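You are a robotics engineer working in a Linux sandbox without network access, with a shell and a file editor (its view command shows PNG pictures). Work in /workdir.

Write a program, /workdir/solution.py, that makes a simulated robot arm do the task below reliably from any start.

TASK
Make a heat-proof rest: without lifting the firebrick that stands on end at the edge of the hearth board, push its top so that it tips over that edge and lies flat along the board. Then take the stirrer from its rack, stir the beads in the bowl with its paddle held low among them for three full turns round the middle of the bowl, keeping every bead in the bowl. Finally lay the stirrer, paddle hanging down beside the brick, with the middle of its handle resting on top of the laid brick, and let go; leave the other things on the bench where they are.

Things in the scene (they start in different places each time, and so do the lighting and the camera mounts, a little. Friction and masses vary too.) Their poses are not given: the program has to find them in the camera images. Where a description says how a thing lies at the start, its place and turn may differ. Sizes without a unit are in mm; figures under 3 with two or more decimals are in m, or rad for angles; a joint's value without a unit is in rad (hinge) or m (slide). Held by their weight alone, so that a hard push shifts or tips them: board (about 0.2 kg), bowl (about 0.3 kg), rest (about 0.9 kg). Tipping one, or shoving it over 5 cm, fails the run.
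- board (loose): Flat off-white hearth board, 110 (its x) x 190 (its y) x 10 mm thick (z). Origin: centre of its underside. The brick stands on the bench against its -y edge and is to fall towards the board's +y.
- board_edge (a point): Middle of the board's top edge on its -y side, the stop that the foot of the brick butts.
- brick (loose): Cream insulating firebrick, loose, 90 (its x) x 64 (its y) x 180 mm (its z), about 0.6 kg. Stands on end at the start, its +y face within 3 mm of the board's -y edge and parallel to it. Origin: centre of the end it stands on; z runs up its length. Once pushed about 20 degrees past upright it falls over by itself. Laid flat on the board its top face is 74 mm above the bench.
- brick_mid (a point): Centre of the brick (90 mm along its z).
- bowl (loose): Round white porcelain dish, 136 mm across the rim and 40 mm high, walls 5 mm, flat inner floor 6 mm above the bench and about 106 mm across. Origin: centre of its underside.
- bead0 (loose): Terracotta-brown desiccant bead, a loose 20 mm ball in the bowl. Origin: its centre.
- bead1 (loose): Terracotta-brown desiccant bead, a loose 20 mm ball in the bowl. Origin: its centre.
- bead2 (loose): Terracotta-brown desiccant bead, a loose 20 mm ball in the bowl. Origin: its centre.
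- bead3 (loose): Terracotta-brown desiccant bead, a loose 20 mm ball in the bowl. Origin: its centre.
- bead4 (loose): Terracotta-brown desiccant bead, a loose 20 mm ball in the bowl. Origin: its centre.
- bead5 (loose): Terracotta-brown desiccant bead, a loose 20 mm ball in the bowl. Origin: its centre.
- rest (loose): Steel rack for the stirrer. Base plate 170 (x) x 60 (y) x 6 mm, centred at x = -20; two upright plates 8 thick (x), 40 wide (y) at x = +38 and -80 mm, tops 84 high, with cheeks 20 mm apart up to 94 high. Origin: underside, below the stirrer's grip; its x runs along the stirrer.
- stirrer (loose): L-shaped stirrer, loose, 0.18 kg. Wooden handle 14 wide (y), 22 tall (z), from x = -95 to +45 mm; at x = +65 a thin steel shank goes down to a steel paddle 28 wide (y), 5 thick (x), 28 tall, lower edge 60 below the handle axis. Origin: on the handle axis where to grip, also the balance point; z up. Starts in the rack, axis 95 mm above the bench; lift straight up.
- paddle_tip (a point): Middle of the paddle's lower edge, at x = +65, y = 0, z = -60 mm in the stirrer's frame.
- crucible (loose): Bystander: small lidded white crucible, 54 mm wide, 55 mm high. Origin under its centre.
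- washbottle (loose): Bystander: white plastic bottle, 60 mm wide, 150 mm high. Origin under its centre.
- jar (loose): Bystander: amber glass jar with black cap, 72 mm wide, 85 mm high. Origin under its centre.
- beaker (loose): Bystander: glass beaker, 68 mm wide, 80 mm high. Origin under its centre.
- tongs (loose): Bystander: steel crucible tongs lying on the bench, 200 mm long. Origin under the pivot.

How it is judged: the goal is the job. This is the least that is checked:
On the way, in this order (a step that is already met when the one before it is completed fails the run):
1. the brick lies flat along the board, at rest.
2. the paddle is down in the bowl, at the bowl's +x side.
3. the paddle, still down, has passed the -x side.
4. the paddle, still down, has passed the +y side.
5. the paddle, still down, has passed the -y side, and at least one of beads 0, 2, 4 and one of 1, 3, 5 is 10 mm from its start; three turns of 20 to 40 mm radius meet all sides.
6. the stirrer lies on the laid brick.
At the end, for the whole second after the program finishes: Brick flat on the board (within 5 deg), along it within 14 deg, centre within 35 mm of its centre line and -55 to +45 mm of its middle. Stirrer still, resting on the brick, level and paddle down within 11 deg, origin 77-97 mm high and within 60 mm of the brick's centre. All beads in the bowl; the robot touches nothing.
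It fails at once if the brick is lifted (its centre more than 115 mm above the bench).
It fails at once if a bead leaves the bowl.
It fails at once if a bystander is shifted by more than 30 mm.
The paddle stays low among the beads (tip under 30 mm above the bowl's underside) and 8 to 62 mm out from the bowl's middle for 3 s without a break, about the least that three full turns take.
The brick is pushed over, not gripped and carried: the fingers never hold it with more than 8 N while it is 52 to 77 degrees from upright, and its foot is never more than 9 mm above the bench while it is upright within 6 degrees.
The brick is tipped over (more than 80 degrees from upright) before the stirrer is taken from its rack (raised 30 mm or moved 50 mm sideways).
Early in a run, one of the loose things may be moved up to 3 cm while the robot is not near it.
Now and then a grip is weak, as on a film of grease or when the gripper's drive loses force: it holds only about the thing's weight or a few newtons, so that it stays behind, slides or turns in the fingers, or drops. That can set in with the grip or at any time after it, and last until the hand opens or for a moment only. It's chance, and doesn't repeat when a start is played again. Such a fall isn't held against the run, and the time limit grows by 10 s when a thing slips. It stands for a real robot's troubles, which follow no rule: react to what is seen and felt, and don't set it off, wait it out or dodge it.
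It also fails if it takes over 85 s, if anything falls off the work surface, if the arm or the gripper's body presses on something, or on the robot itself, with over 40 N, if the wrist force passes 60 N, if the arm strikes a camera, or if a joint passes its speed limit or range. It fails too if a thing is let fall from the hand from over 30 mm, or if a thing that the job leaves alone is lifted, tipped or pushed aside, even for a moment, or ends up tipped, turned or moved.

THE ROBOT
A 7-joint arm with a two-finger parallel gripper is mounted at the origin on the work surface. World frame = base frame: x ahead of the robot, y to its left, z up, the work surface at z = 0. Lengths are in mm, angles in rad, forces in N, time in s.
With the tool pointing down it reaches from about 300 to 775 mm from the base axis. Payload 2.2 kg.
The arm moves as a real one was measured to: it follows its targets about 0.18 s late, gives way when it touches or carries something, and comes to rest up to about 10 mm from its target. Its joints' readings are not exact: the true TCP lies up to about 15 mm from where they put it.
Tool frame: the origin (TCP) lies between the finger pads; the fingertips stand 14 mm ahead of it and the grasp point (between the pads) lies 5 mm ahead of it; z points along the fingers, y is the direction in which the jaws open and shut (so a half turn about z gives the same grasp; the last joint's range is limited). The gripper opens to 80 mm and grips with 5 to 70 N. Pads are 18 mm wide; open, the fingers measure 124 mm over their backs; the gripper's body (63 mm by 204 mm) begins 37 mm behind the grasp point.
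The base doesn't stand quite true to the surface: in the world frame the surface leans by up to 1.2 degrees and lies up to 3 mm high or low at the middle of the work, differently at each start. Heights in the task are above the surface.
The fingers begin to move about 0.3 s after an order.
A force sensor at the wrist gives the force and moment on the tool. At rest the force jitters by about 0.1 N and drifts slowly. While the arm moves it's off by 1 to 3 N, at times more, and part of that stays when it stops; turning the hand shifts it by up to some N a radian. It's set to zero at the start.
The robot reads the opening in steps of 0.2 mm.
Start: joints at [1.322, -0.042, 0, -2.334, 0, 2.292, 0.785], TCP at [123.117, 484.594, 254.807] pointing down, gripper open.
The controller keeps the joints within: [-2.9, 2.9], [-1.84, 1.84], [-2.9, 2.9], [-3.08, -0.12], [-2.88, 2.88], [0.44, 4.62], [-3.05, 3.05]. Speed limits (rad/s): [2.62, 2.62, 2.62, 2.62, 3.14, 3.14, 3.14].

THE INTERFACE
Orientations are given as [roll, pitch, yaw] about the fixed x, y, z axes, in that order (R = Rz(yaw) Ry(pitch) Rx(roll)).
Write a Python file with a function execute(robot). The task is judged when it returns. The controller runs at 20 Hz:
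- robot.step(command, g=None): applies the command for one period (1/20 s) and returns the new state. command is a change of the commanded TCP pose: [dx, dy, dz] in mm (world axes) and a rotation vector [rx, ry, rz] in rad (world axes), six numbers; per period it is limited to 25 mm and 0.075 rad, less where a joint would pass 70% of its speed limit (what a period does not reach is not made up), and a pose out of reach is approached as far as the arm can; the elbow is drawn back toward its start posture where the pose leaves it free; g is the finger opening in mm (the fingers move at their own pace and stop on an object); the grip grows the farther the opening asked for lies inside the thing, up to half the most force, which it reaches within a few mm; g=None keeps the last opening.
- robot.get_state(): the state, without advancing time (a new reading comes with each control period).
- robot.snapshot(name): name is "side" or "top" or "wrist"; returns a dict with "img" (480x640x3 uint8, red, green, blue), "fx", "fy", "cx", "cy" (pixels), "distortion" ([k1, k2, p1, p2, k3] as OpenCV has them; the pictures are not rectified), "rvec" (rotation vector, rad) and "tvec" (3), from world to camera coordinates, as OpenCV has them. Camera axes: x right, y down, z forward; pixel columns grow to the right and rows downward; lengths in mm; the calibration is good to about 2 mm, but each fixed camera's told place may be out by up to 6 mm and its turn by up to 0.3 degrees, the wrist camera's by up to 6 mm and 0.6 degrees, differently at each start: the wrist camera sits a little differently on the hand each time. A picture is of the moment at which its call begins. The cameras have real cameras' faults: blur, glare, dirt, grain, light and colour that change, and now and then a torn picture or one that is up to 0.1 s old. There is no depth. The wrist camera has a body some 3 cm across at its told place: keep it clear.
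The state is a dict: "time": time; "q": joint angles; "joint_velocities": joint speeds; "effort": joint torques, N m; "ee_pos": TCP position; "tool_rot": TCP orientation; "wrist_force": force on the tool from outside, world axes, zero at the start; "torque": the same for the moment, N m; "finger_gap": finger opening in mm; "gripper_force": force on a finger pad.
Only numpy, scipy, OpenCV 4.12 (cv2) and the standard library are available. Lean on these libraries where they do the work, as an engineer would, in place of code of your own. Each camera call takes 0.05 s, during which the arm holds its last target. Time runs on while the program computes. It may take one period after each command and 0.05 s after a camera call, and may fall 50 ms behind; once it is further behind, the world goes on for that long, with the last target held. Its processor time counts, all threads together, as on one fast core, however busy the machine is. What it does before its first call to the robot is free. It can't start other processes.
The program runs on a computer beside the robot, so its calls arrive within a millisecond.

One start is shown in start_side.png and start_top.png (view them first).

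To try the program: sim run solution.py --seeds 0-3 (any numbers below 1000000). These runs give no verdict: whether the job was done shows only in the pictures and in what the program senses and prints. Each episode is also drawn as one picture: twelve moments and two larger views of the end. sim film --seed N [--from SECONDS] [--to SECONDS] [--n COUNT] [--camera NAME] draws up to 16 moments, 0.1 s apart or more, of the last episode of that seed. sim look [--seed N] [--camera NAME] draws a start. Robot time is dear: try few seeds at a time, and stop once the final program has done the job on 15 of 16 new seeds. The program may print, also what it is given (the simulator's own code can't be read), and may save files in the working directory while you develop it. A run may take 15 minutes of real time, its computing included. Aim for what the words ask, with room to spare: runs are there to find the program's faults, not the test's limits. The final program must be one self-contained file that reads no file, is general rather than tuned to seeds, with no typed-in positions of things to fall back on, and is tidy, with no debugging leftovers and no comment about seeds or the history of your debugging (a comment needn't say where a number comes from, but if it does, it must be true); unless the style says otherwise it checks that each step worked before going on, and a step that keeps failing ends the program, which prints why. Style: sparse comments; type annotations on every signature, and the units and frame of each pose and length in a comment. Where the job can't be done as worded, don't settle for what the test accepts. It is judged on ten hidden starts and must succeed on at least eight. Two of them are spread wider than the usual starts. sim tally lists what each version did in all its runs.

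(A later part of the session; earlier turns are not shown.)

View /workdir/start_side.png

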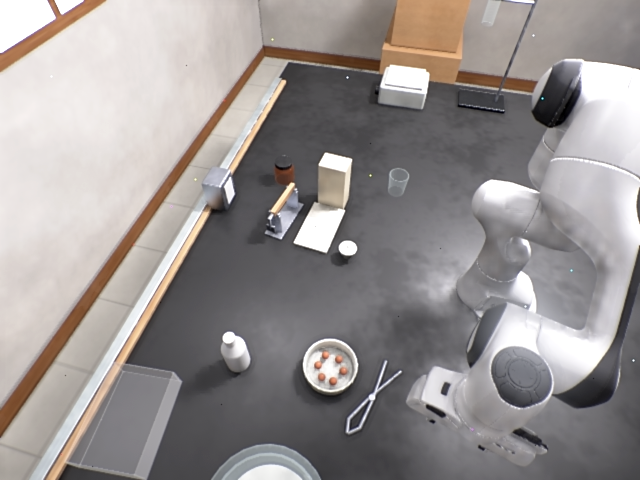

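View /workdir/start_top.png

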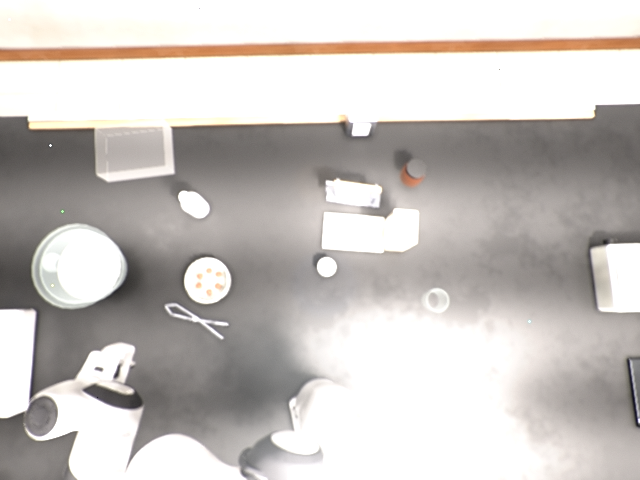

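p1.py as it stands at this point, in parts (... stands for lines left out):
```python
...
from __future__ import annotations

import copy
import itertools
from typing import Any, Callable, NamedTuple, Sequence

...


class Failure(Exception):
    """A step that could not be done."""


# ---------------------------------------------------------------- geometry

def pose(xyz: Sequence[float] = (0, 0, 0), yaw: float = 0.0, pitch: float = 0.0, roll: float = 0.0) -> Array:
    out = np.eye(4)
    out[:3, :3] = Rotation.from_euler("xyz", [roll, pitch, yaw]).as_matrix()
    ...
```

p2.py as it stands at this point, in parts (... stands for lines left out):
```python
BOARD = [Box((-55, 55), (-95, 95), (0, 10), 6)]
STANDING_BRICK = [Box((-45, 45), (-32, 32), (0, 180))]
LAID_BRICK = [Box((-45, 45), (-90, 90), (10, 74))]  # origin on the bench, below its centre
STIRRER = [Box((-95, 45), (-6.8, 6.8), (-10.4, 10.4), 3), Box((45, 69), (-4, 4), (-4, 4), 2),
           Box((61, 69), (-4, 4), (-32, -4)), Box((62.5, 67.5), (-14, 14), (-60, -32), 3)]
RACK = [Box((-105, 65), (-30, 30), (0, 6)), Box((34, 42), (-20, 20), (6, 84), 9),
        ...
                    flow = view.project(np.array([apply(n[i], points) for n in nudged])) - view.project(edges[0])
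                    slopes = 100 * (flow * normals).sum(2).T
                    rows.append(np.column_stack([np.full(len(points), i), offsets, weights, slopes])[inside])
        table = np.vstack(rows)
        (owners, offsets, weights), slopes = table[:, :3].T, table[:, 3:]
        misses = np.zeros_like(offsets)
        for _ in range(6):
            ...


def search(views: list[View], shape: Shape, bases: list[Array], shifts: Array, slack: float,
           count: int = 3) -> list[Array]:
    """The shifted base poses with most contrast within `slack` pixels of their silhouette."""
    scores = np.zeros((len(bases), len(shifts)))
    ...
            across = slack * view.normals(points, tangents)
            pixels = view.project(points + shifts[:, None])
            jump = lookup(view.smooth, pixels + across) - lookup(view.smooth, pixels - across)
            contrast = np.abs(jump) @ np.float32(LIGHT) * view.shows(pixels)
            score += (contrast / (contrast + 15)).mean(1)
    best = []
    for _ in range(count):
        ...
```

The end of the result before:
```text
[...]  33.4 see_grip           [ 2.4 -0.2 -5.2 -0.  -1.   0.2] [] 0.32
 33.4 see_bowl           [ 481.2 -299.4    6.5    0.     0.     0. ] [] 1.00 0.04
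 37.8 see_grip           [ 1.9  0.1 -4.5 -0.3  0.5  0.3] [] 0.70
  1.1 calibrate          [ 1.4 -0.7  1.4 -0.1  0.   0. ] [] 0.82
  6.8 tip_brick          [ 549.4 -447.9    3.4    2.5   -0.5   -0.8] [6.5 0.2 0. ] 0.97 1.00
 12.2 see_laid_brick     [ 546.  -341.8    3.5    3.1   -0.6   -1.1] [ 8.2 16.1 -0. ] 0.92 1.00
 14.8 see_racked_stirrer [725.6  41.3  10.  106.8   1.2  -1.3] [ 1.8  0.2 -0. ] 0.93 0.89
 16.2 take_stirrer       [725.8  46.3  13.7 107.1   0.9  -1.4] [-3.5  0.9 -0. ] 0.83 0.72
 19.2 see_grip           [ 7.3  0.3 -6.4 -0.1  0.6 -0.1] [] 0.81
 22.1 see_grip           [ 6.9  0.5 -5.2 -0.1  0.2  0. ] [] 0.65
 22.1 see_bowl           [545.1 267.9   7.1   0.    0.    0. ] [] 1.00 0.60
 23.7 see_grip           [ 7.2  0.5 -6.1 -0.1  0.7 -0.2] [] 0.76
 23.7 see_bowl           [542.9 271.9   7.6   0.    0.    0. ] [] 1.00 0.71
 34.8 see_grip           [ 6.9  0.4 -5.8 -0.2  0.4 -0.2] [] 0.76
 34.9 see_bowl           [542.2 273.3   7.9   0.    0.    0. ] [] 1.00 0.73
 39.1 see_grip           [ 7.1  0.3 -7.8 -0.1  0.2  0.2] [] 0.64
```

```bash
cd /workdir; python3 -c "
import pickle
from plot import *
plog(pickle.load(open('r/s3.pk','rb'))[0])"; cat r/s1.txt r/s2.txt
```

View /workdir/r/s0.jpg

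View /workdir/r/s3.jpg

View /workdir/pics/film_30_3.png

View /workdir/p.png

```text
  1.2 calibrate          [-1.5  3.8  0.1  0.1  0.   0. ] [] 0.91
  6.1 tip_brick          [ 449.8 -434.8    5.9   13.4    0.9   -0.9] [ 5.7 -1.6  0. ] 0.99 1.00
 11.6 see_laid_brick     [ 424.7 -326.     6.1   13.3    0.8   -1.1] [ 8. -9. -0.] 0.98 0.97
 14.3 see_racked_stirrer [706.8  60.6   6.1  82.5   0.7  -0.3] [ 0.8  0.6 -0. ] 0.92 0.94
 15.7 take_stirrer       [706.4  64.5   6.1  82.4   1.   -0.3] [-0.3  0.4 -0. ] 0.91 0.84
 18.7 see_grip           [ 1.8  0.2 -4.9 -0.2  0.4 -0.2] [] 0.75
 22.2 see_grip           [ 2.2  0.6 -3.5 -0.3  0.1 -0.2] [] 0.78
 22.2 see_bowl           [576.  354.7   6.4   0.    0.    0. ] [] 1.00 0.65
 23.7 see_grip           [ 0.8 -0.4 -5.3 -0.3 -0.9 -0. ] [] 0.79
 23.8 see_bowl           [572.7 358.    6.2   0.    0.    0. ] [] 1.00 0.69
 34.9 see_grip           [ 1.7 -0.  -5.2 -0.3 -0.4 -0.1] [] 0.78
 34.9 see_bowl           [573.  359.1   6.8   0.    0.    0. ] [] 1.00 0.65
 39.4 see_grip           [ 1.9  0.3 -4.1 -0.3  0.1 -0.1] [] 0.74
  1.1 calibrate          [-3.6 -0.9 -1.1 -0.6  0.   0. ] [] 0.80
  4.9 tip_brick          [544.6 -26.    4.7 -10.6  -1.4   0.3] [-1.5  1.1  0. ] 0.99 1.00
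 10.4 see_laid_brick     [567.2  82.6   6.6 -10.7  -1.2  -0.1] [-3.1 14.4  0. ] 0.92 1.00
 12.8 see_racked_stirrer [729.6 -21.5   5.4 128.5   1.   -0.7] [ 1.6 -0.2  0. ] 0.95 0.83
 14.3 take_stirrer       [730.3 -18.2   9.7 129.    1.3  -1.1] [ 1.8  0.3 -0. ] 0.84 0.84
 16.9 see_grip           [ 1.5  0.3 -3.2  0.   0.5 -0.1] [] 0.75
 20.6 see_grip           [ 1.4  0.5 -2.7 -0.1 -0.3  0.2] [] 0.80
 20.7 see_bowl           [ 499.2 -189.     3.     0.     0.     0. ] [] 1.00 0.77
 22.2 see_grip           [ 1.4  0.6 -3.3 -0.2 -0.1 -0.1] [] 0.73
 22.2 see_bowl           [ 499.4 -183.8    3.6    0.     0.     0. ] [] 1.00 0.69
 33.8 see_grip           [ 1.8  0.6 -3.3 -0.2  0.2 -0.3] [] 0.77
 33.8 see_bowl           [ 499.1 -183.1    3.8    0.     0.     0. ] [] 1.00 0.64
 37.1 see_grip           [ 1.4  0.6 -2.8 -0.2  0.7 -0.3] [] 0.71
```

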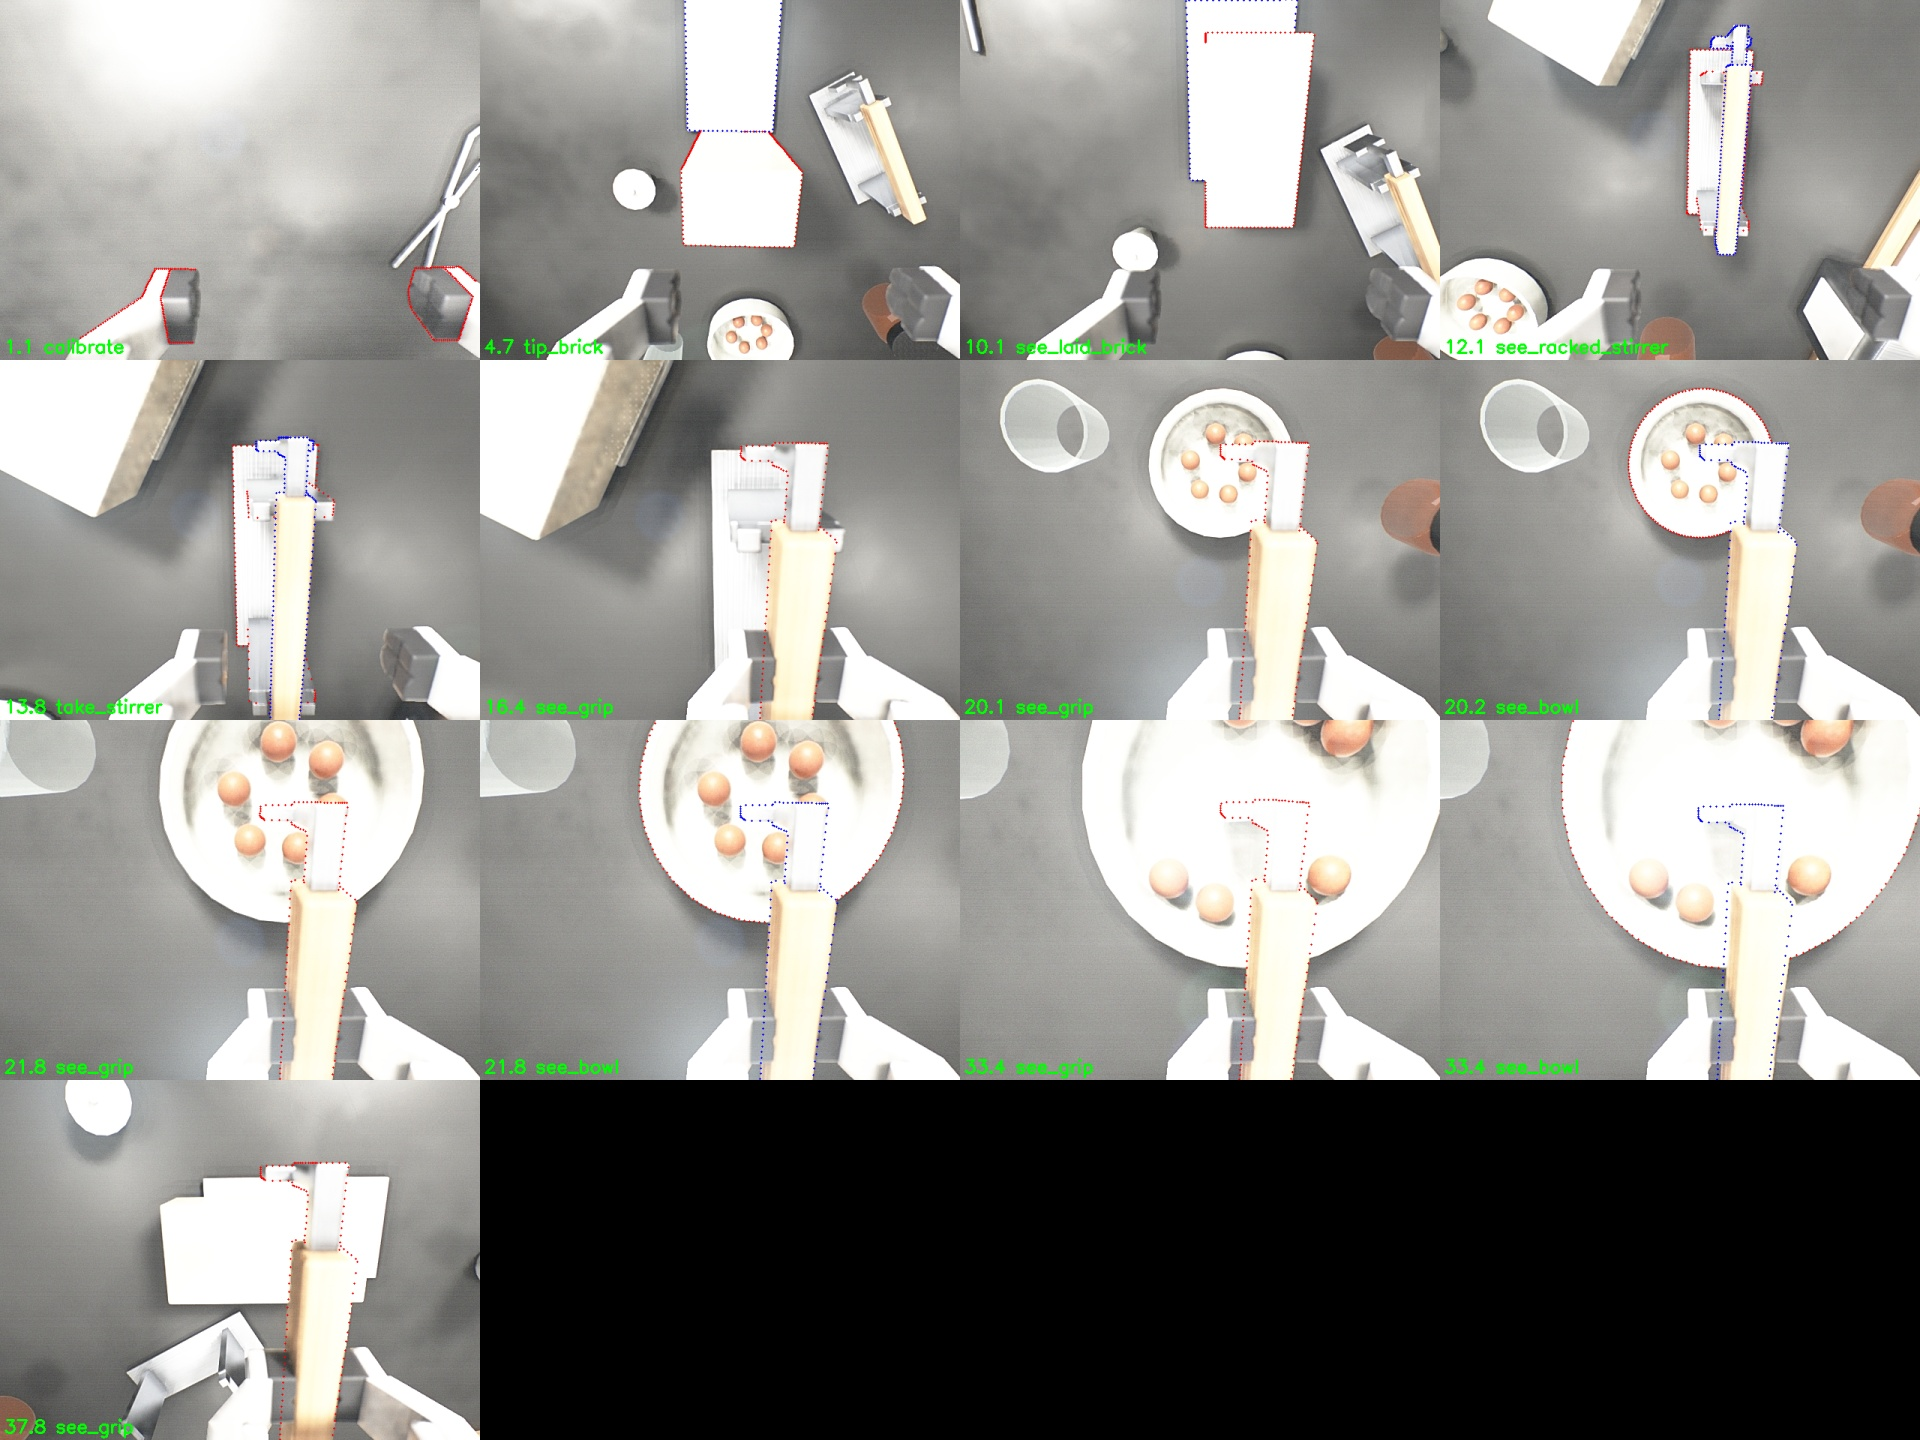

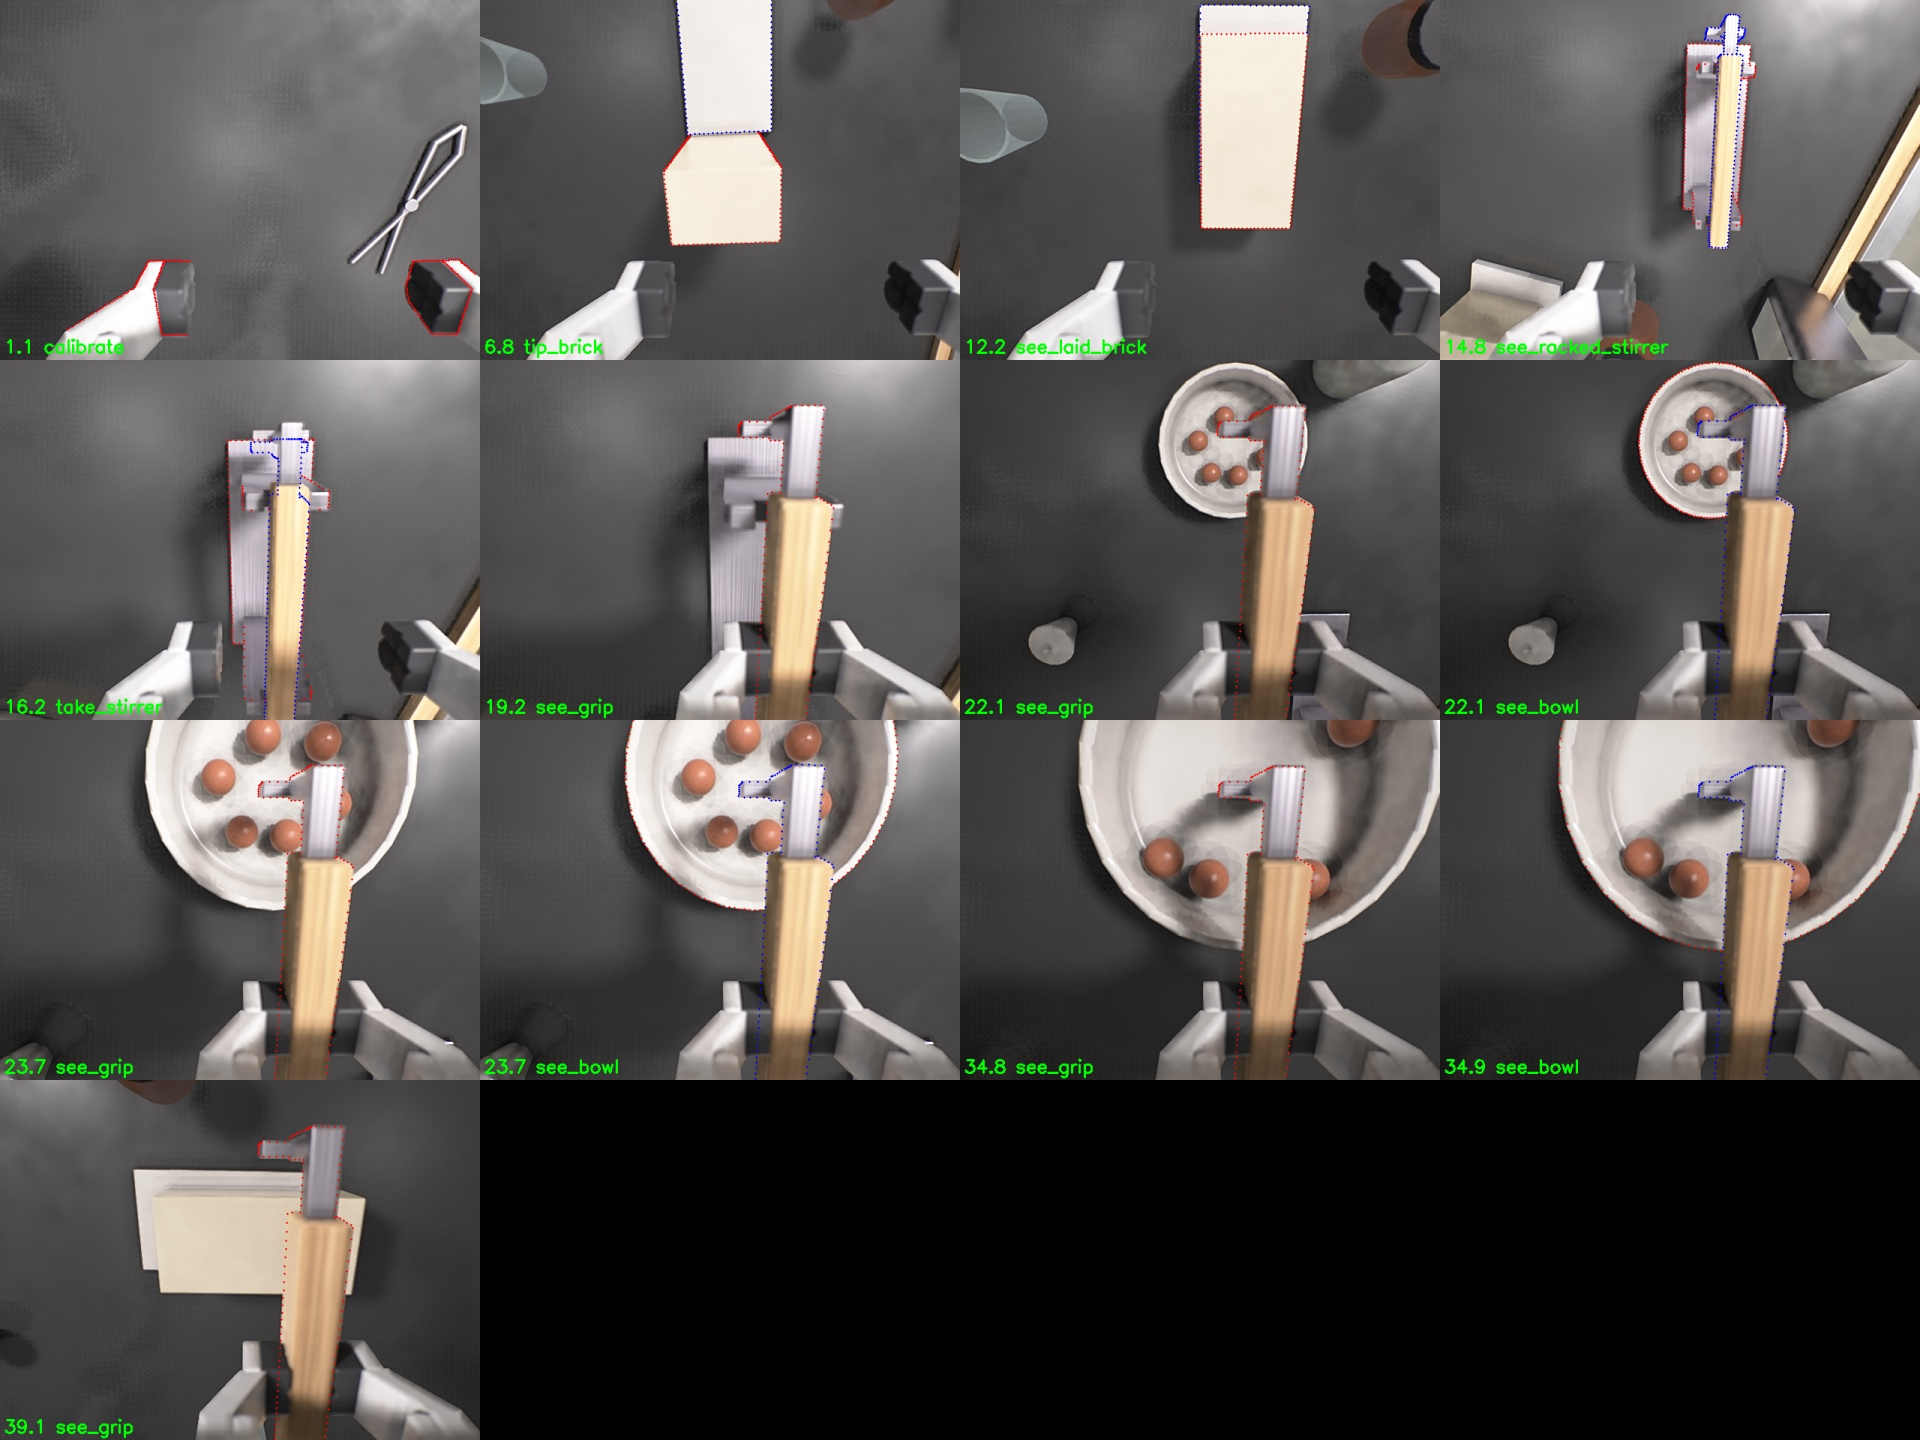

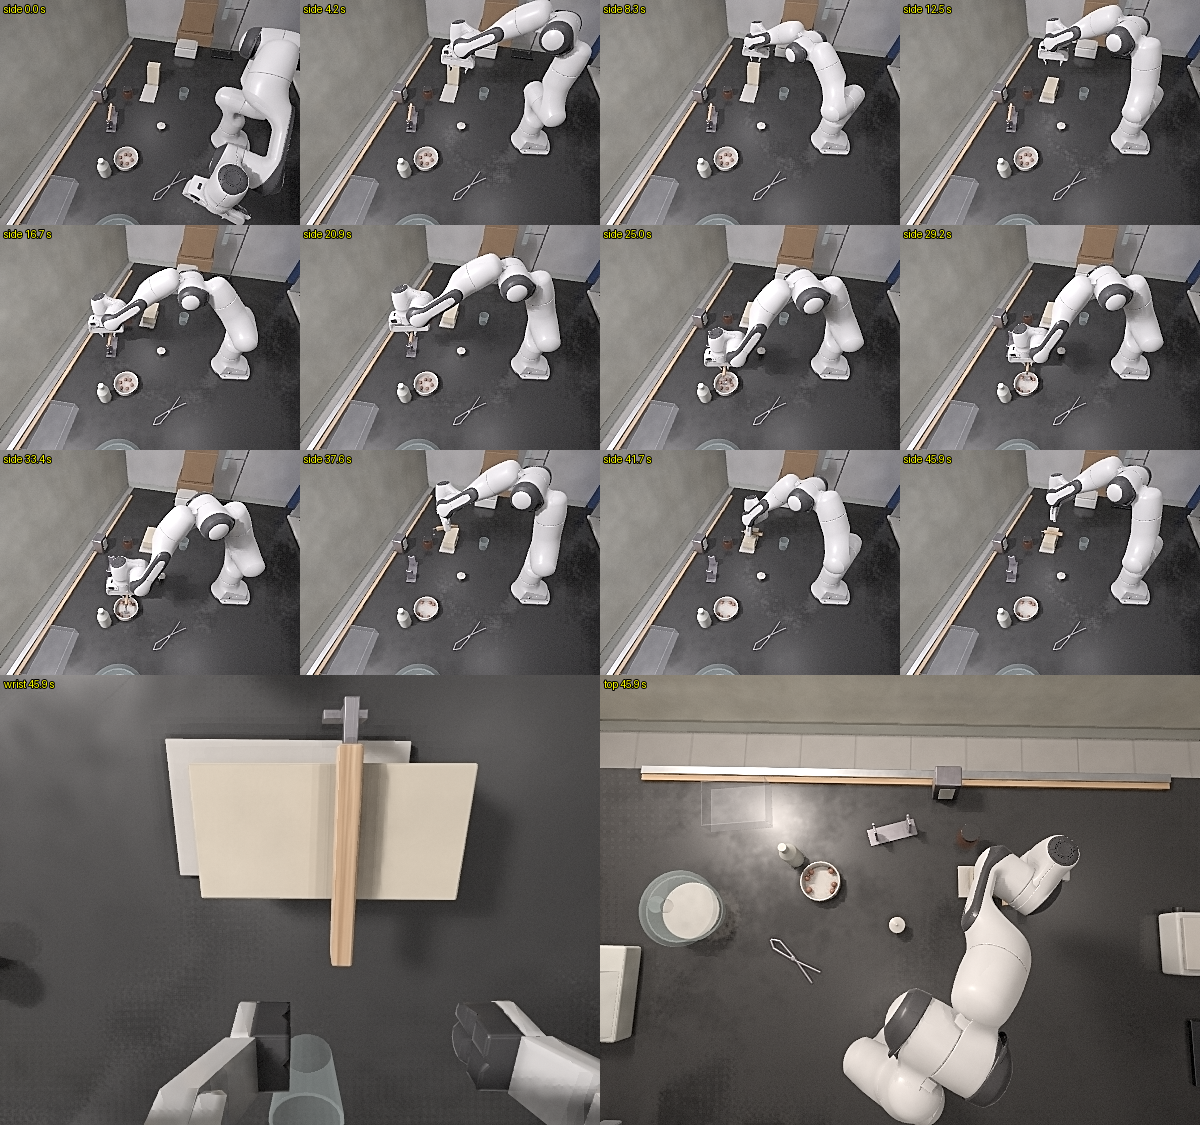

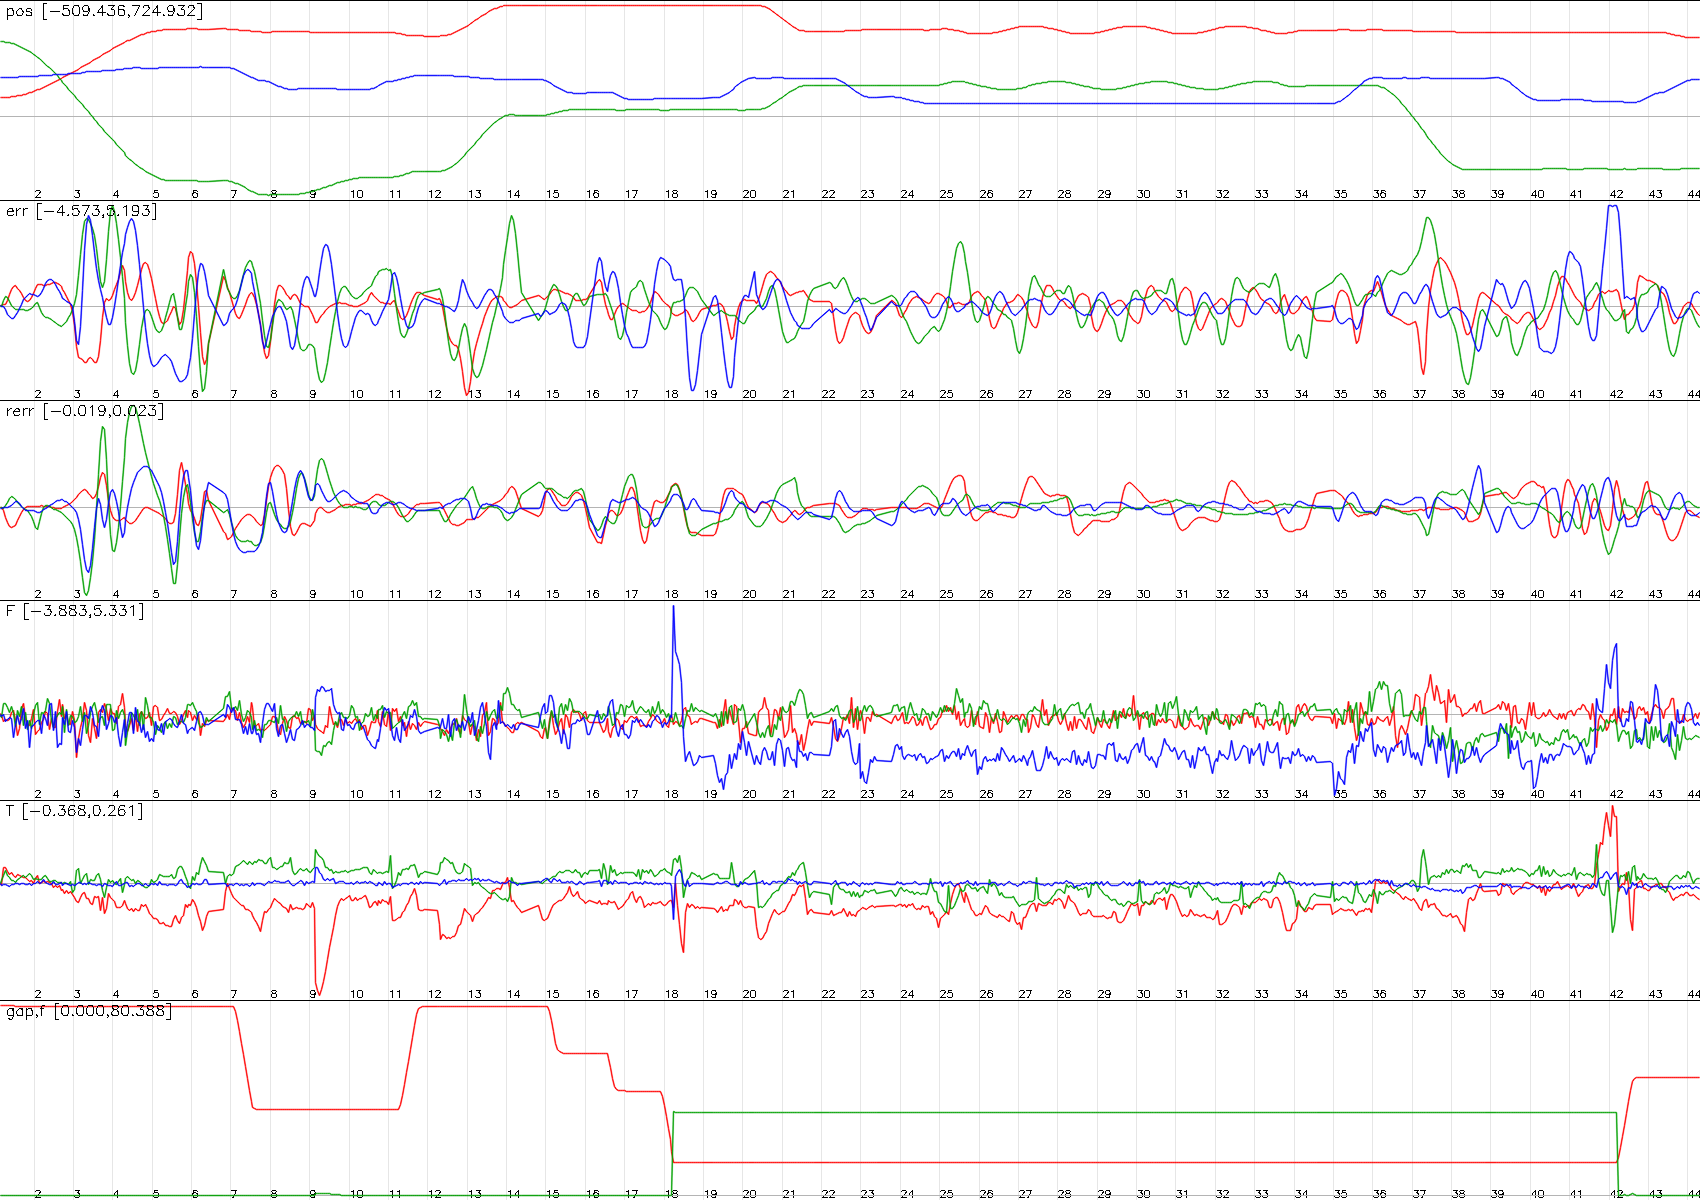

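```bash
cd /workdir; python3 - <<'E'
s=open('p1.py').read()
s=s.replace('''be done."""
''','''be done."""


class Slip(Exception):
    """The stirrer is no longer held well."""
''')
open('p1.py','w').write(s)

s=open('p2.py').read()
a=s.index("STIRRER = [");b=s.index("RACK = [")
s=s[:a]+'''HANDLE = [Box((-95, 45), (-6.8, 6.8), (-10.4, 10.4), 2)]  # a little small, as its edges are rounded
STEEL = [Box((45, 69), (-4, 4), (-4, 4), 2), Box((61, 69), (-4, 4), (-32, -4)),
         Box((62.5, 67.5), (-14, 14), (-60, -32), 3)]
STIRRER = HANDLE + STEEL
JAWS = [Box((-10, 10), y, (-14, 30), 20) for y in ((7, 25), (-25, -7))]  # hand's frame, shut on the handle
'''+s[b:]
s=s.replace('''        table = np.vstack(rows)
''','''        table = np.vstack(rows)
''').replace("        rows = []\n","        rows = [np.empty((0, 3 + len(spread)))]\n")
s=s.replace("count: int = 3) -> list[Array]:","count: int = 3, tint: Sequence[float] | None = None) -> list[Array]:")
s=s.replace('''            contrast = np.abs(jump) @ np.float32(LIGHT) * view.shows(pixels)
            score += (contrast / (contrast + 15)).mean(1)''','''            contrast = np.abs(jump) @ np.float32(LIGHT) if tint is None else np.abs(jump @ np.float32(tint))
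            score += (contrast / (contrast + 15) * view.shows(pixels)).mean(1)''')
open('p2.py','w').write(s)

s=open('p3.py').read()
s=s.replace("REACH = 765.0  # mm from the base axis","MAX_STRETCH = 692.0  # mm from shoulder to wrist; the arm is straight at 719")
a=s.index("def reachable");b=s.index("def coordinates")
s=s[:a]+'''def stretch(hand: Array) -> float:
    """Roughly the distance (mm) from the shoulder to the wrist at this hand pose."""
    x, y, z = apply(np.linalg.inv(hand), (0, 0, 333))
    return float(np.hypot(np.hypot(x, y) - 88, z - 205))


def reachable(hand: Array) -> bool:
    return np.hypot(*hand[:2, 3]) > 290 and stretch(hand) < MAX_STRETCH - 10 and abs(wrist_angle(hand)) < 2.75


def leaning(hand: Array) -> Array:
    """The hand pose, leant towards the base as far as it takes to reach it."""
    axis = np.array([hand[1, 3], -hand[0, 3], 0]) / np.hypot(*hand[:2, 3])
    for angle in np.arange(0, 0.3, 0.01):
        leant = displaced(hand, np.concatenate([np.zeros(3), angle * axis]))
        if stretch(leant) <= MAX_STRETCH:
            return leant
    raise Failure("the place to go to is out of reach")


'''+s[b:]
s=s.replace('''        if np.hypot(*hand[:2, 3]) > REACH + 15:
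            raise Failure("the place to go to is out of reach")
''','').replace("coordinates(hand) - start","coordinates(leaning(hand)) - start")
s=s.replace('''    def settle(''','''    def feel(self, hand: Array, speed: float, force: float) -> bool:
        """Move until the wrist force has changed by this much; True if it did."""
        free = np.array(self.read("wrist_force"))
        return not self.move(hand, speed, lambda: np.linalg.norm(self.read("wrist_force") - free) > force)

    def settle(''')
open('p3.py','w').write(s)

s=open('p4.py').read()
s=s.replace("STIR_RADIUS = 26.0","STIR_RADIUS = 29.0").replace("TRAVEL = 250.0","TRAVEL = 255.0")
a=s.index("def fit_pair");b=s.index("class Job")
s=s[:a]+'''def fit_pair(view: View, shapes: list[Shape], bases: list[Array], offset: Array, play: list[float]) -> Fit:
    """Fit a thing and a second one, whose pose in the first's frame has play in x, y (mm) and yaw."""
    def model(base: Array, values: Array) -> list[Array]:
        first = nudge(base, values)
        return [first, first @ offset @ pose((*values[6:8], 0), values[8])]

    return best(fit([view], shapes, partial(model, base), ON_BENCH + play) for base in bases)


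def fit_stirrer(views: list[View], bases: list[Array], spread: list[float]) -> Array | None:
    result = best(fit(views, [HANDLE, STEEL], lambda v: [nudge(base, v)] * 2, spread, FINE) for base in bases)
    return result.places[0] if result.scores[0] > 0.5 and sum(result.scores) > 1.1 else None


def spot_handle(view: View, near: Array) -> Array:
    """The pose, up to a half turn and with a guessed height, of the wooden bar near a point (mm, world)."""
    xs, ys = (np.arange(-270.0, 270.0, 3) + centre for centre in near[:2])
    yaws = np.radians(range(0, 180, 4))
    everything = np.ones(view.img.shape[:2], np.float32)
    everything[-125:] = 0  # the fingers
    scores = outline_scores(view, everything, [Outline(rectangle(-70, 70, -10, 10, 40), WARM)], xs, ys, yaws)
    # Sides that run on past the ends belong to something longer.
    beyond = [Outline(np.array([(x + 20 * side, 10 * side, 40), (x - 20 * side, 10 * side, 40)], float), WARM)
              for x in (-115, 115) for side in (-1, 1)]
    scores -= np.maximum(outline_scores(view, everything, beyond, xs, ys, yaws), 0)
    k, row, col = np.unravel_index(scores.argmax(), scores.shape)
    return pose((xs[col], ys[row], 40), yaws[k])


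def fit_fallen_stirrer(views: list[View], bar: Array) -> Array | None:
    """The stirrer's pose, however it lies, given the handle as spotted in the first view."""
    ray = views[0].eye - bar[:3, 3]
    level = grid((16, 4, 0), (8, 4, 1)) @ bar[:3, :3].T
    shifts = np.vstack([level + ray * dz / ray[2] for dz in range(-42, 85, 6)])
    bases = [bar @ pose(yaw=yaw, pitch=pitch) @ pose((25, 0, 0))
             for yaw in np.linspace(-0.16, 0.16, 5) for pitch in np.linspace(-0.75, 0.75, 11)]
    axis = best(fit(views, [HANDLE], lambda v: [nudge(base, v)], [10, 5, 8, 0.1, 0.1], FINE)
                for base in search(views, HANDLE, bases, shifts, 5, 3, WARM)).places[0]
    bases = [base for end in (axis, axis @ pose((-50, 0, 0), np.pi))
             for base in search(views, STIRRER, [end @ pose(roll=roll) for roll in np.radians(range(-135, 136, 15))],
                                grid((12, 2, 3), (3, 2, 3)), 3)]
    return fit_stirrer(views, bases, [8, 8, 8, 0.1, 0.1, 0.2])


'''+s[b:]
s=s.replace("yaw, pitch, roll\n",'''yaw, pitch, roll
NEARBY, CLOSE_BY = grid((48, 48, 12), (4, 4, 12)), grid((10, 10, 6), (2, 2, 3))
FINE = (8, 6, 4, 3, 3)  # px, how far each round of a fit looks for edges
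''',1)
s=s.replace("bases, (0, 128, 0), [","bases, pose((0, 128, 0)), [").replace("[guess], (0, 15, 0), [","[guess], pose((0, 15, 0)), [").replace("(side, -25, 265)","(side, -10, 290)")
s=s.replace("as last seen\n","as last seen\n        self.stirrer = np.eye(4)  # where it was last seen, put or lost\n        self.support: str | None = \"rack\"  # what it is thought to lie on\n")
s=s.replace('''    def clearance(self, stirrer: Array, obstacles: Array) -> float:
        """Least distance (mm) from the obstacles to the stirrer at this pose and the hand that holds it."""
        points = apply(np.linalg.inv(stirrer), obstacles)
        in_hand = apply(self.grip, points)
        return min([box.distance(points).min() for box in STIRRER] + [box.distance(in_hand).min() for box in HAND])
''','''    def clearance(self, stirrer: Array, obstacles: Array) -> float:
        """Room (mm) round the stirrer at this pose and the hand that holds it; very negative if out of reach."""
        hand = self.holding(stirrer)
        return min(room(STIRRER, stirrer, obstacles), room(HAND, hand, obstacles)) - 1000 * (not reachable(hand))
''')
s=s.replace("def fit_pair",'''def room(boxes: list[Box], place: Array, obstacles: Array) -> float:
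    """Least distance (mm) from the boxes at this pose to the obstacle points (world)."""
    points = apply(np.linalg.inv(place), obstacles)
    return min(box.distance(points).min() for box in boxes)


def fit_pair''')
s=s.replace('arm.move(behind @ pose((112, 0, 0)), 85, lambda: np.linalg.norm(arm.read("wrist_force")) > 15)','    arm.feel(behind @ pose((112, 0, 0)), 85, 12)').replace("arm.move(behind, 200)","if not arm.feel(behind, 150, 8):")
s=s[:s.index("    # -------- taking the stirrer")]+'''    # -------- finding the stirrer

    def see_in_rack(self) -> Array | None:
        guesses = [self.things["rack"], self.things["rack"] @ pose((-40, 0, 0), np.pi)]
        facing = min(guesses, key=lambda guess: abs(wrist_angle(guess)))
        for side in (20, 60):
            view = self.look_from(facing @ pose((-42, side, 250)))
            bases = [base for guess in guesses
                     for base in search([view], RACK + shifted(STIRRER, (0, 0, 95)), turned(guess), NEARBY, 4, 2)]
            racked = fit_pair(view, [RACK, STIRRER], bases, pose((0, 0, 95)), [5, 2, 0.02])
            if racked.scores[0] > 0.5:
                self.things["rack"], self.stirrer = racked.places
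                if racked.scores[1] > 0.62:
                    return self.stirrer
        return None

    def see_on_brick(self) -> Array | None:
        upright = pose(self.stirrer[:3, 3], yaw_of(self.stirrer))
        view = self.look_from(upright @ pose((-35, 20, 140)))
        rolled = [base @ pose(roll=roll) for base in turned(upright) for roll in (0, -np.pi / 2, np.pi / 2)]
        return fit_stirrer([view], search([view], STIRRER, rolled, grid((21, 21, 0), (3, 3, 1)), 4),
                           [8, 8, 3, 0.1, 0.03, 0.1])

    def see_anywhere(self) -> Array | None:
        near = self.stirrer[:3, 3]
        for ahead, aside in ((0, 0), (60, 70), (-60, -70)):
            over = pose((*near[:2], 350), yaw_of(self.arm.aims[0]))
            first = self.look_from(over @ pose((ahead - 15, aside - 20, 0)))
            bar = spot_handle(first, near)
            along = min((bar, bar @ pose(yaw=np.pi)), key=self.turn_to)
            side = -np.sign(apply(np.linalg.inv(along), first.eye)[1])
            second = self.look_from(at_height(along @ pose((-15, 85 * side - 20, 0)), 260))
            stirrer = fit_fallen_stirrer([first, second], bar)
            if stirrer is not None:
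                return stirrer
        return None

    def find_stirrer(self) -> None:
        stirrer = None
        if self.support:
            stirrer = self.see_in_rack() if self.support == "rack" else self.see_on_brick()
        if stirrer is None:
            self.support, stirrer = None, self.see_anywhere()
        if stirrer is None:
            raise Failure("cannot find the stirrer")
        self.stirrer = stirrer

    # -------- holding the stirrer

    def empty(self) -> bool:
        return self.arm.read("finger_gap") < 10

    def carry(self, hand: Array, speed: float = 350.0) -> None:
        if not self.arm.move(hand, speed, self.empty):
            raise Slip("it fell from the hand")

    def fit_grip(self, local: View, base: Array) -> Fit:
        return fit([local], [HANDLE, STEEL, JAWS], lambda v: [pose(v[:3], *v[3:]) @ base] * 2 + [pose()],
                   [3, 0.7, 2, 0.01, 0.03, 0.01])

    def tip_shift(self, grip: Array) -> float:
        return float(np.linalg.norm(((grip - self.grip) @ TIP)[:3, 3]))

    def see_grip(self, local: View) -> bool:
        """Measure the stirrer's pose between the jaws; True if it is still as it was."""
        if self.empty():
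            raise Slip("it fell from the hand")
        same = self.fit_grip(local, self.grip)
        bases = search([local], STIRRER, [pose(pitch=pitch) @ self.grip for pitch in np.linspace(-0.9, 0.9, 31)],
                       grid((16, 0, 14), (2, 1, 2)), 5, 4)
        held = best([same] + [self.fit_grip(local, base) for base in bases])
        if sum(held.scores) < sum(same.scores) + 0.15:
            held = same
        if sum(held.scores[:2]) < 0.6:
            raise Slip("it does not show between the fingers")
        steady = self.tip_shift(held.places[0]) < 6
        self.grip = displaced(self.grip, difference(held.places[0], self.grip) * (0.6 if steady else 1))
        return steady

    def require_firm_grip(self) -> None:
        if self.arm.read("gripper_force") < 20:
            raise Slip("the grip is weak")
        off_axis = np.linalg.norm(apply(np.linalg.inv(self.grip), GRIP[:3, 3])[1:])
        if off_axis > 5.5 or abs(self.grip[2, 0]) > 0.35:
            raise Slip("it has shifted in the fingers")

    def choose_grip(self) -> Array:
        """Across the handle from above, at its balance point if the stirrer is upright and there is room."""
        if self.support == "rack":
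            return GRIP
        obstacles = self.obstacles()

        def merit(grip: Array) -> float:
            hand = self.stirrer @ np.linalg.inv(grip)
            body, fingers = room(HAND[:1], hand, obstacles), room(HAND[1:], hand, obstacles)
            body = min(body, apply(hand, HAND[0].points)[:, 2].min() - self.things["brick"][2, 3])
            return (2 * min(body, 10) + min(fingers, 2) + 40 * hand[2, 2] + 12 * grip[2, 2] - 20 * abs(grip[2, 0])
                    - 0.1 * abs(grip[0, 3]) - 1000 * (not reachable(hand)))

        # A stirrer on its side is held near the neck, so that the fingers can stay beside the brick.
        holds = [(0, 0), (-18, 0), (18, 0), (33, np.pi / 2), (33, -np.pi / 2)]
        grip = max((GRIP @ pose(pitch=pitch) @ pose((-x, 0, 0), roll=roll)
                    for x, roll in holds for pitch in (0, -0.25, 0.25)), key=merit)
        hand = self.stirrer @ np.linalg.inv(grip)
        if abs(wrist_angle(hand)) > 2.9 or hand[2, 2] < 0.55 or room(HAND[:1], hand, obstacles) == 0:
            raise Failure("the stirrer lies where the hand cannot take it")
        return grip

    def take_stirrer(self) -> bool:
        """Grip it and lift it to travelling height; False if it had to be put back."""
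        arm = self.arm
        self.grip = self.choose_grip()
        arm.opening = 44
        hover = self.holding(self.stirrer) @ pose((0, 0, 50))
        if self.support is None or self.turn_to(hover) > 0.5:
            arm.move(at_height(hover, arm.aims[0][2, 3]))
        arm.move(hover)
        views = [self.look()[0]]
        closer = fit_stirrer(views, search(views, STIRRER, [self.stirrer], CLOSE_BY, 4, 4), [4, 4, 2, 0.02, 0.01, 0.02])
        self.stirrer = self.stirrer if closer is None else closer
        arm.move(self.holding(self.stirrer) @ pose((0, 0, 30)))
        if arm.feel(self.holding(self.stirrer), 70, 6):
            arm.move(arm.hand() @ pose((0, 0, 1.5)))
        arm.settle()
        grasp = arm.aims[0]
        arm.opening = 0
        for _ in range(24):
            arm.step()
            if arm.read("gripper_force") > 25:
                break
        try:
            self.require_firm_grip()
            self.carry(up(grasp, 9), 60)
            self.see_grip(self.look()[1])
            self.require_firm_grip()
        except Slip as why:
            print(f"Gripping the stirrer again: {why}.")
            arm.feel(grasp, 40, 4)
            self.let_go()
            return False
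        self.carry(at_height(grasp, TRAVEL), 250 if self.support else 150)
        return True

    def let_go(self) -> None:
        arm = self.arm
        arm.opening = 50
        for _ in range(40):
            arm.step()
            if arm.read("finger_gap") > 40:
                arm.move(arm.aims[0] @ pose((0, 0, 50)))
                arm.opening = 80
                arm.move(at_height(arm.aims[0], max(arm.aims[0][2, 3], 190)))
                return
        raise Failure("the gripper does not open")

    # -------- stirring

    def stirring_attitude(self) -> Array:
        """The stirrer's turn and slope that keep it and the hand clear of the bowl's neighbours."""
        obstacles = self.obstacles("bowl")
        middle = pose(apply(self.things["bowl"], (0, 0, TIP_HEIGHT)))

        def merit(attitude: Array) -> float:
            stirrer = middle @ attitude @ np.linalg.inv(TIP)
            least = min(self.clearance(pose(p) @ stirrer, obstacles) for p in ring(STIR_RADIUS, 0)[:-1:8])
            return min(least, 45) - 5 * self.turn_to(self.holding(stirrer)) - 20 * abs(attitude[2, 0])

        return max((pose(yaw=yaw, pitch=pitch) for yaw in np.radians(range(0, 360, 15)) for pitch in (0, 0.2, 0.4)),
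                   key=merit)

    def see_bowl(self, shifts: Array) -> None:
        for _ in range(3):
            view, local = self.look()
            self.see_grip(local)
            self.require_firm_grip()
            stirrer = self.arm.hand() @ self.grip
            bowl = best(fit([view], [BOWL, STIRRER], lambda v: [nudge(base, v), stirrer], ON_BENCH[:3])
                        for base in search([view], BOWL, [self.things["bowl"]], shifts, 4))
            if bowl.scores[0] > 0.6:
                self.things["bowl"] = bowl.places[0]
                return
        raise Failure("cannot see the bowl's rim")

    def paddle_at(self, attitude: Array, tip: Sequence[float]) -> Array:
        """The hand's pose for the paddle's tip at a point (mm, bowl's frame)."""
        return self.holding(pose(apply(self.things["bowl"], tip)) @ attitude @ np.linalg.inv(TIP))

    def circle(self, attitude: Array) -> bool:
        """Spiral out, go round until the tip has made three low turns, spiral in; False if disturbed."""
        arm = self.arm
        free = np.array(arm.read("wrist_force"))
        bearings: list[float] = []
        ramp, done = 0.0, False
        for count in range(1, round(5 * TURN_TIME / PERIOD)):
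            ramp = np.clip(ramp + (-PERIOD if done else PERIOD) / 0.8, 0, 1)
            radius, angle = STIR_RADIUS * ramp * ramp * (3 - 2 * ramp), 2 * np.pi * count * PERIOD / TURN_TIME
            arm.step(self.paddle_at(attitude, (radius * np.cos(angle), radius * np.sin(angle), TIP_HEIGHT)))
            if self.empty():
                raise Slip("it fell from the hand")
            if np.linalg.norm(arm.read("wrist_force") - free) > 7:
                return False
            x, y, z = (np.linalg.inv(self.things["bowl"]) @ arm.hand() @ self.grip @ TIP)[:3, 3]
            if np.hypot(x, y) > 22 and z < 22:
                bearings.append(np.arctan2(y, x))
                done = np.ptp(np.unwrap(bearings)) > 3.05 * 2 * np.pi
            if ramp == 0:
                return self.see_grip(self.look()[1])
            if count % 20 == 0:
                glance = self.fit_grip(View([self.robot.snapshot("wrist")]).within(arm.hand() @ self.mount), self.grip)
                if (glance.scores[0] < 0.4 or self.tip_shift(glance.places[0]) > 6) and not self.see_grip(self.look()[1]):
                    return False
        return False

    def stir(self) -> None:
        arm = self.arm
        attitude = self.stirring_attitude()
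        surveyed = self.things["bowl"]
        self.carry(at_height(self.paddle_at(attitude, (0, 0, 0)), TRAVEL))
        self.see_bowl(NEARBY)
        if np.linalg.norm((self.things["bowl"] - surveyed)[:2, 3]) > 15:
            attitude = self.stirring_attitude()
            self.carry(at_height(self.paddle_at(attitude, (0, 0, 0)), TRAVEL))
        for x, y in ((0, 0), (0, 10), (10, -8), (-10, -8)):  # mm, bowl's frame: a bead may lie under the paddle
            self.carry(self.paddle_at(attitude, (x, y, 55)))
            self.see_bowl(CLOSE_BY)
            blocked = arm.feel(self.paddle_at(attitude, (x, y, TIP_HEIGHT)), 55, 3.5)
            if not blocked:
                self.carry(self.paddle_at(attitude, (0, 0, TIP_HEIGHT)), 50)
                if self.circle(attitude):
                    return
            print("The stirring was disturbed; starting it again.")
            self.carry(up(arm.aims[0], 30), 100)
        raise Failure("the stirring keeps being disturbed")

    # -------- laying the stirrer down

    def resting_place(self) -> Array:
        """The stirrer's pose across the brick that keeps clear of the brick's neighbours."""
        brick = self.things["brick"]
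        if self.on_its_side():
            # Set on the handle's edge, well past halfway to upright, it rolls the rest by the paddle's weight.
            obstacles = self.obstacles()
            options = [(brick @ pose((0, along, 87), side) @ pose((28, 0, 0), roll=roll * np.sign(self.grip[2, 1])),
                        30 * roll) for along, side, roll in product((-58, 58), (0, np.pi), (0.65, 0.8, 0.95))]
        else:
            obstacles = self.obstacles("brick")
            options = [(brick @ pose((0, along, 85), side) @ pose((10, 0, 0), skew), 0.2 * abs(along) + 15 * abs(skew))
                       for along, side, skew in product((-26, -13, 0, 13, 26), (0, np.pi), (-0.3, 0, 0.3))]
        return max(options, key=lambda option: min(self.clearance(option[0], obstacles), 35)
                   - 2 * self.turn_to(self.holding(option[0])) - option[1])[0]

    def on_its_side(self) -> bool:
        return abs(self.grip[2, 1]) > 0.5

    def lay_stirrer(self) -> None:
        arm = self.arm
        self.carry(at_height(arm.aims[0], TRAVEL), 250)
        place = self.resting_place()
        self.carry(at_height(self.holding(place), TRAVEL))
        self.see_grip(self.look()[1])
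        if arm.feel(up(self.holding(place), 14), 220, 8):
            raise Slip("it met something above the brick")
        arm.settle()
        touched = arm.feel(up(self.holding(place), -12), 28, 3)
        if self.empty():
            raise Slip("it fell from the hand")
        if not touched and self.see_grip(self.look()[1]):
            raise Failure("cannot feel the brick under the stirrer")
        self.let_go()
        self.stirrer, self.support = place, "brick"

    def lies_well(self) -> bool:
        on_brick = np.linalg.inv(self.things["brick"]) @ self.stirrer
        origin, middle, paddle = apply(on_brick, [(0, 0, 0), (-25, 0, 0), TIP[:3, 3]])
        return (on_brick[2, 2] > np.cos(0.16) and abs(origin[2] - 85) < 10 and np.hypot(*origin[:2]) < 42
                and max(abs(origin[0]), abs(middle[0])) < 35 and abs(paddle[0]) > 48)

    def use_stirrer(self) -> None:
        """Stir and lay down. After a slip the stirrer is set on the brick, or found where it fell, and retaken."""
        stirred = False
        self.stirrer = up(self.things["rack"], 95)
        self.find_stirrer()
        for _ in range(6):
            try:
                if self.take_stirrer():
                    if not stirred and not self.on_its_side():
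                        self.stir()
                        stirred = True
                    self.lay_stirrer()
            except Slip as why:
                print(f"The stirrer slipped: {why}.")
                self.free_hand()
            self.find_stirrer()
            if stirred and self.lies_well():
                return
        raise Failure("the stirrer keeps slipping or will not lie on the brick")

    def free_hand(self) -> None:
        for _ in range(3):
            if self.empty():
                self.stirrer, self.support = self.arm.hand() @ self.grip, None
                self.arm.wait(0.3)
                self.let_go()
                return
            with suppress(Slip):
                self.lay_stirrer()
                return
        raise Failure("the stirrer hangs in the fingers so that it cannot be set down")


def execute(robot: Any) -> None:
    cv2.setNumThreads(1)
    job = Job(robot)
    try:
        job.survey()
        job.calibrate()
        job.tip_brick()
        job.use_stirrer()
        print("Done: brick laid, beads stirred, stirrer resting on the brick.")
    except Failure as why:
        print(f"Stopped: {why}.")
'''
open('p4.py','w').write(s)
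E
sed -i 's/^import itertools/from contextlib import suppress\nfrom functools import partial\nfrom itertools import product/' p1.py
grep -n "def look" -A8 p4.py | head -12
```

```text
109:    def look(self) -> tuple[View, View]:
110-        """The wrist camera's view, in the world and in the hand's frame."""
111-        self.arm.settle()
112-        view, hand = self.view("wrist"), self.arm.hand()
113-        local = view.within(hand @ self.mount)
114-        return local.within(np.linalg.inv(hand)), local
115-
116:    def look_from(self, hand: Array) -> View:
117-        xyz = hand[:3, 3].copy()
118-        radius = np.hypot(*xyz[:2])
119-        xyz[:2] *= np.clip(radius, 320, 740) / radius
120-        self.arm.move(pose(xyz, yaw_of(hand)))
```

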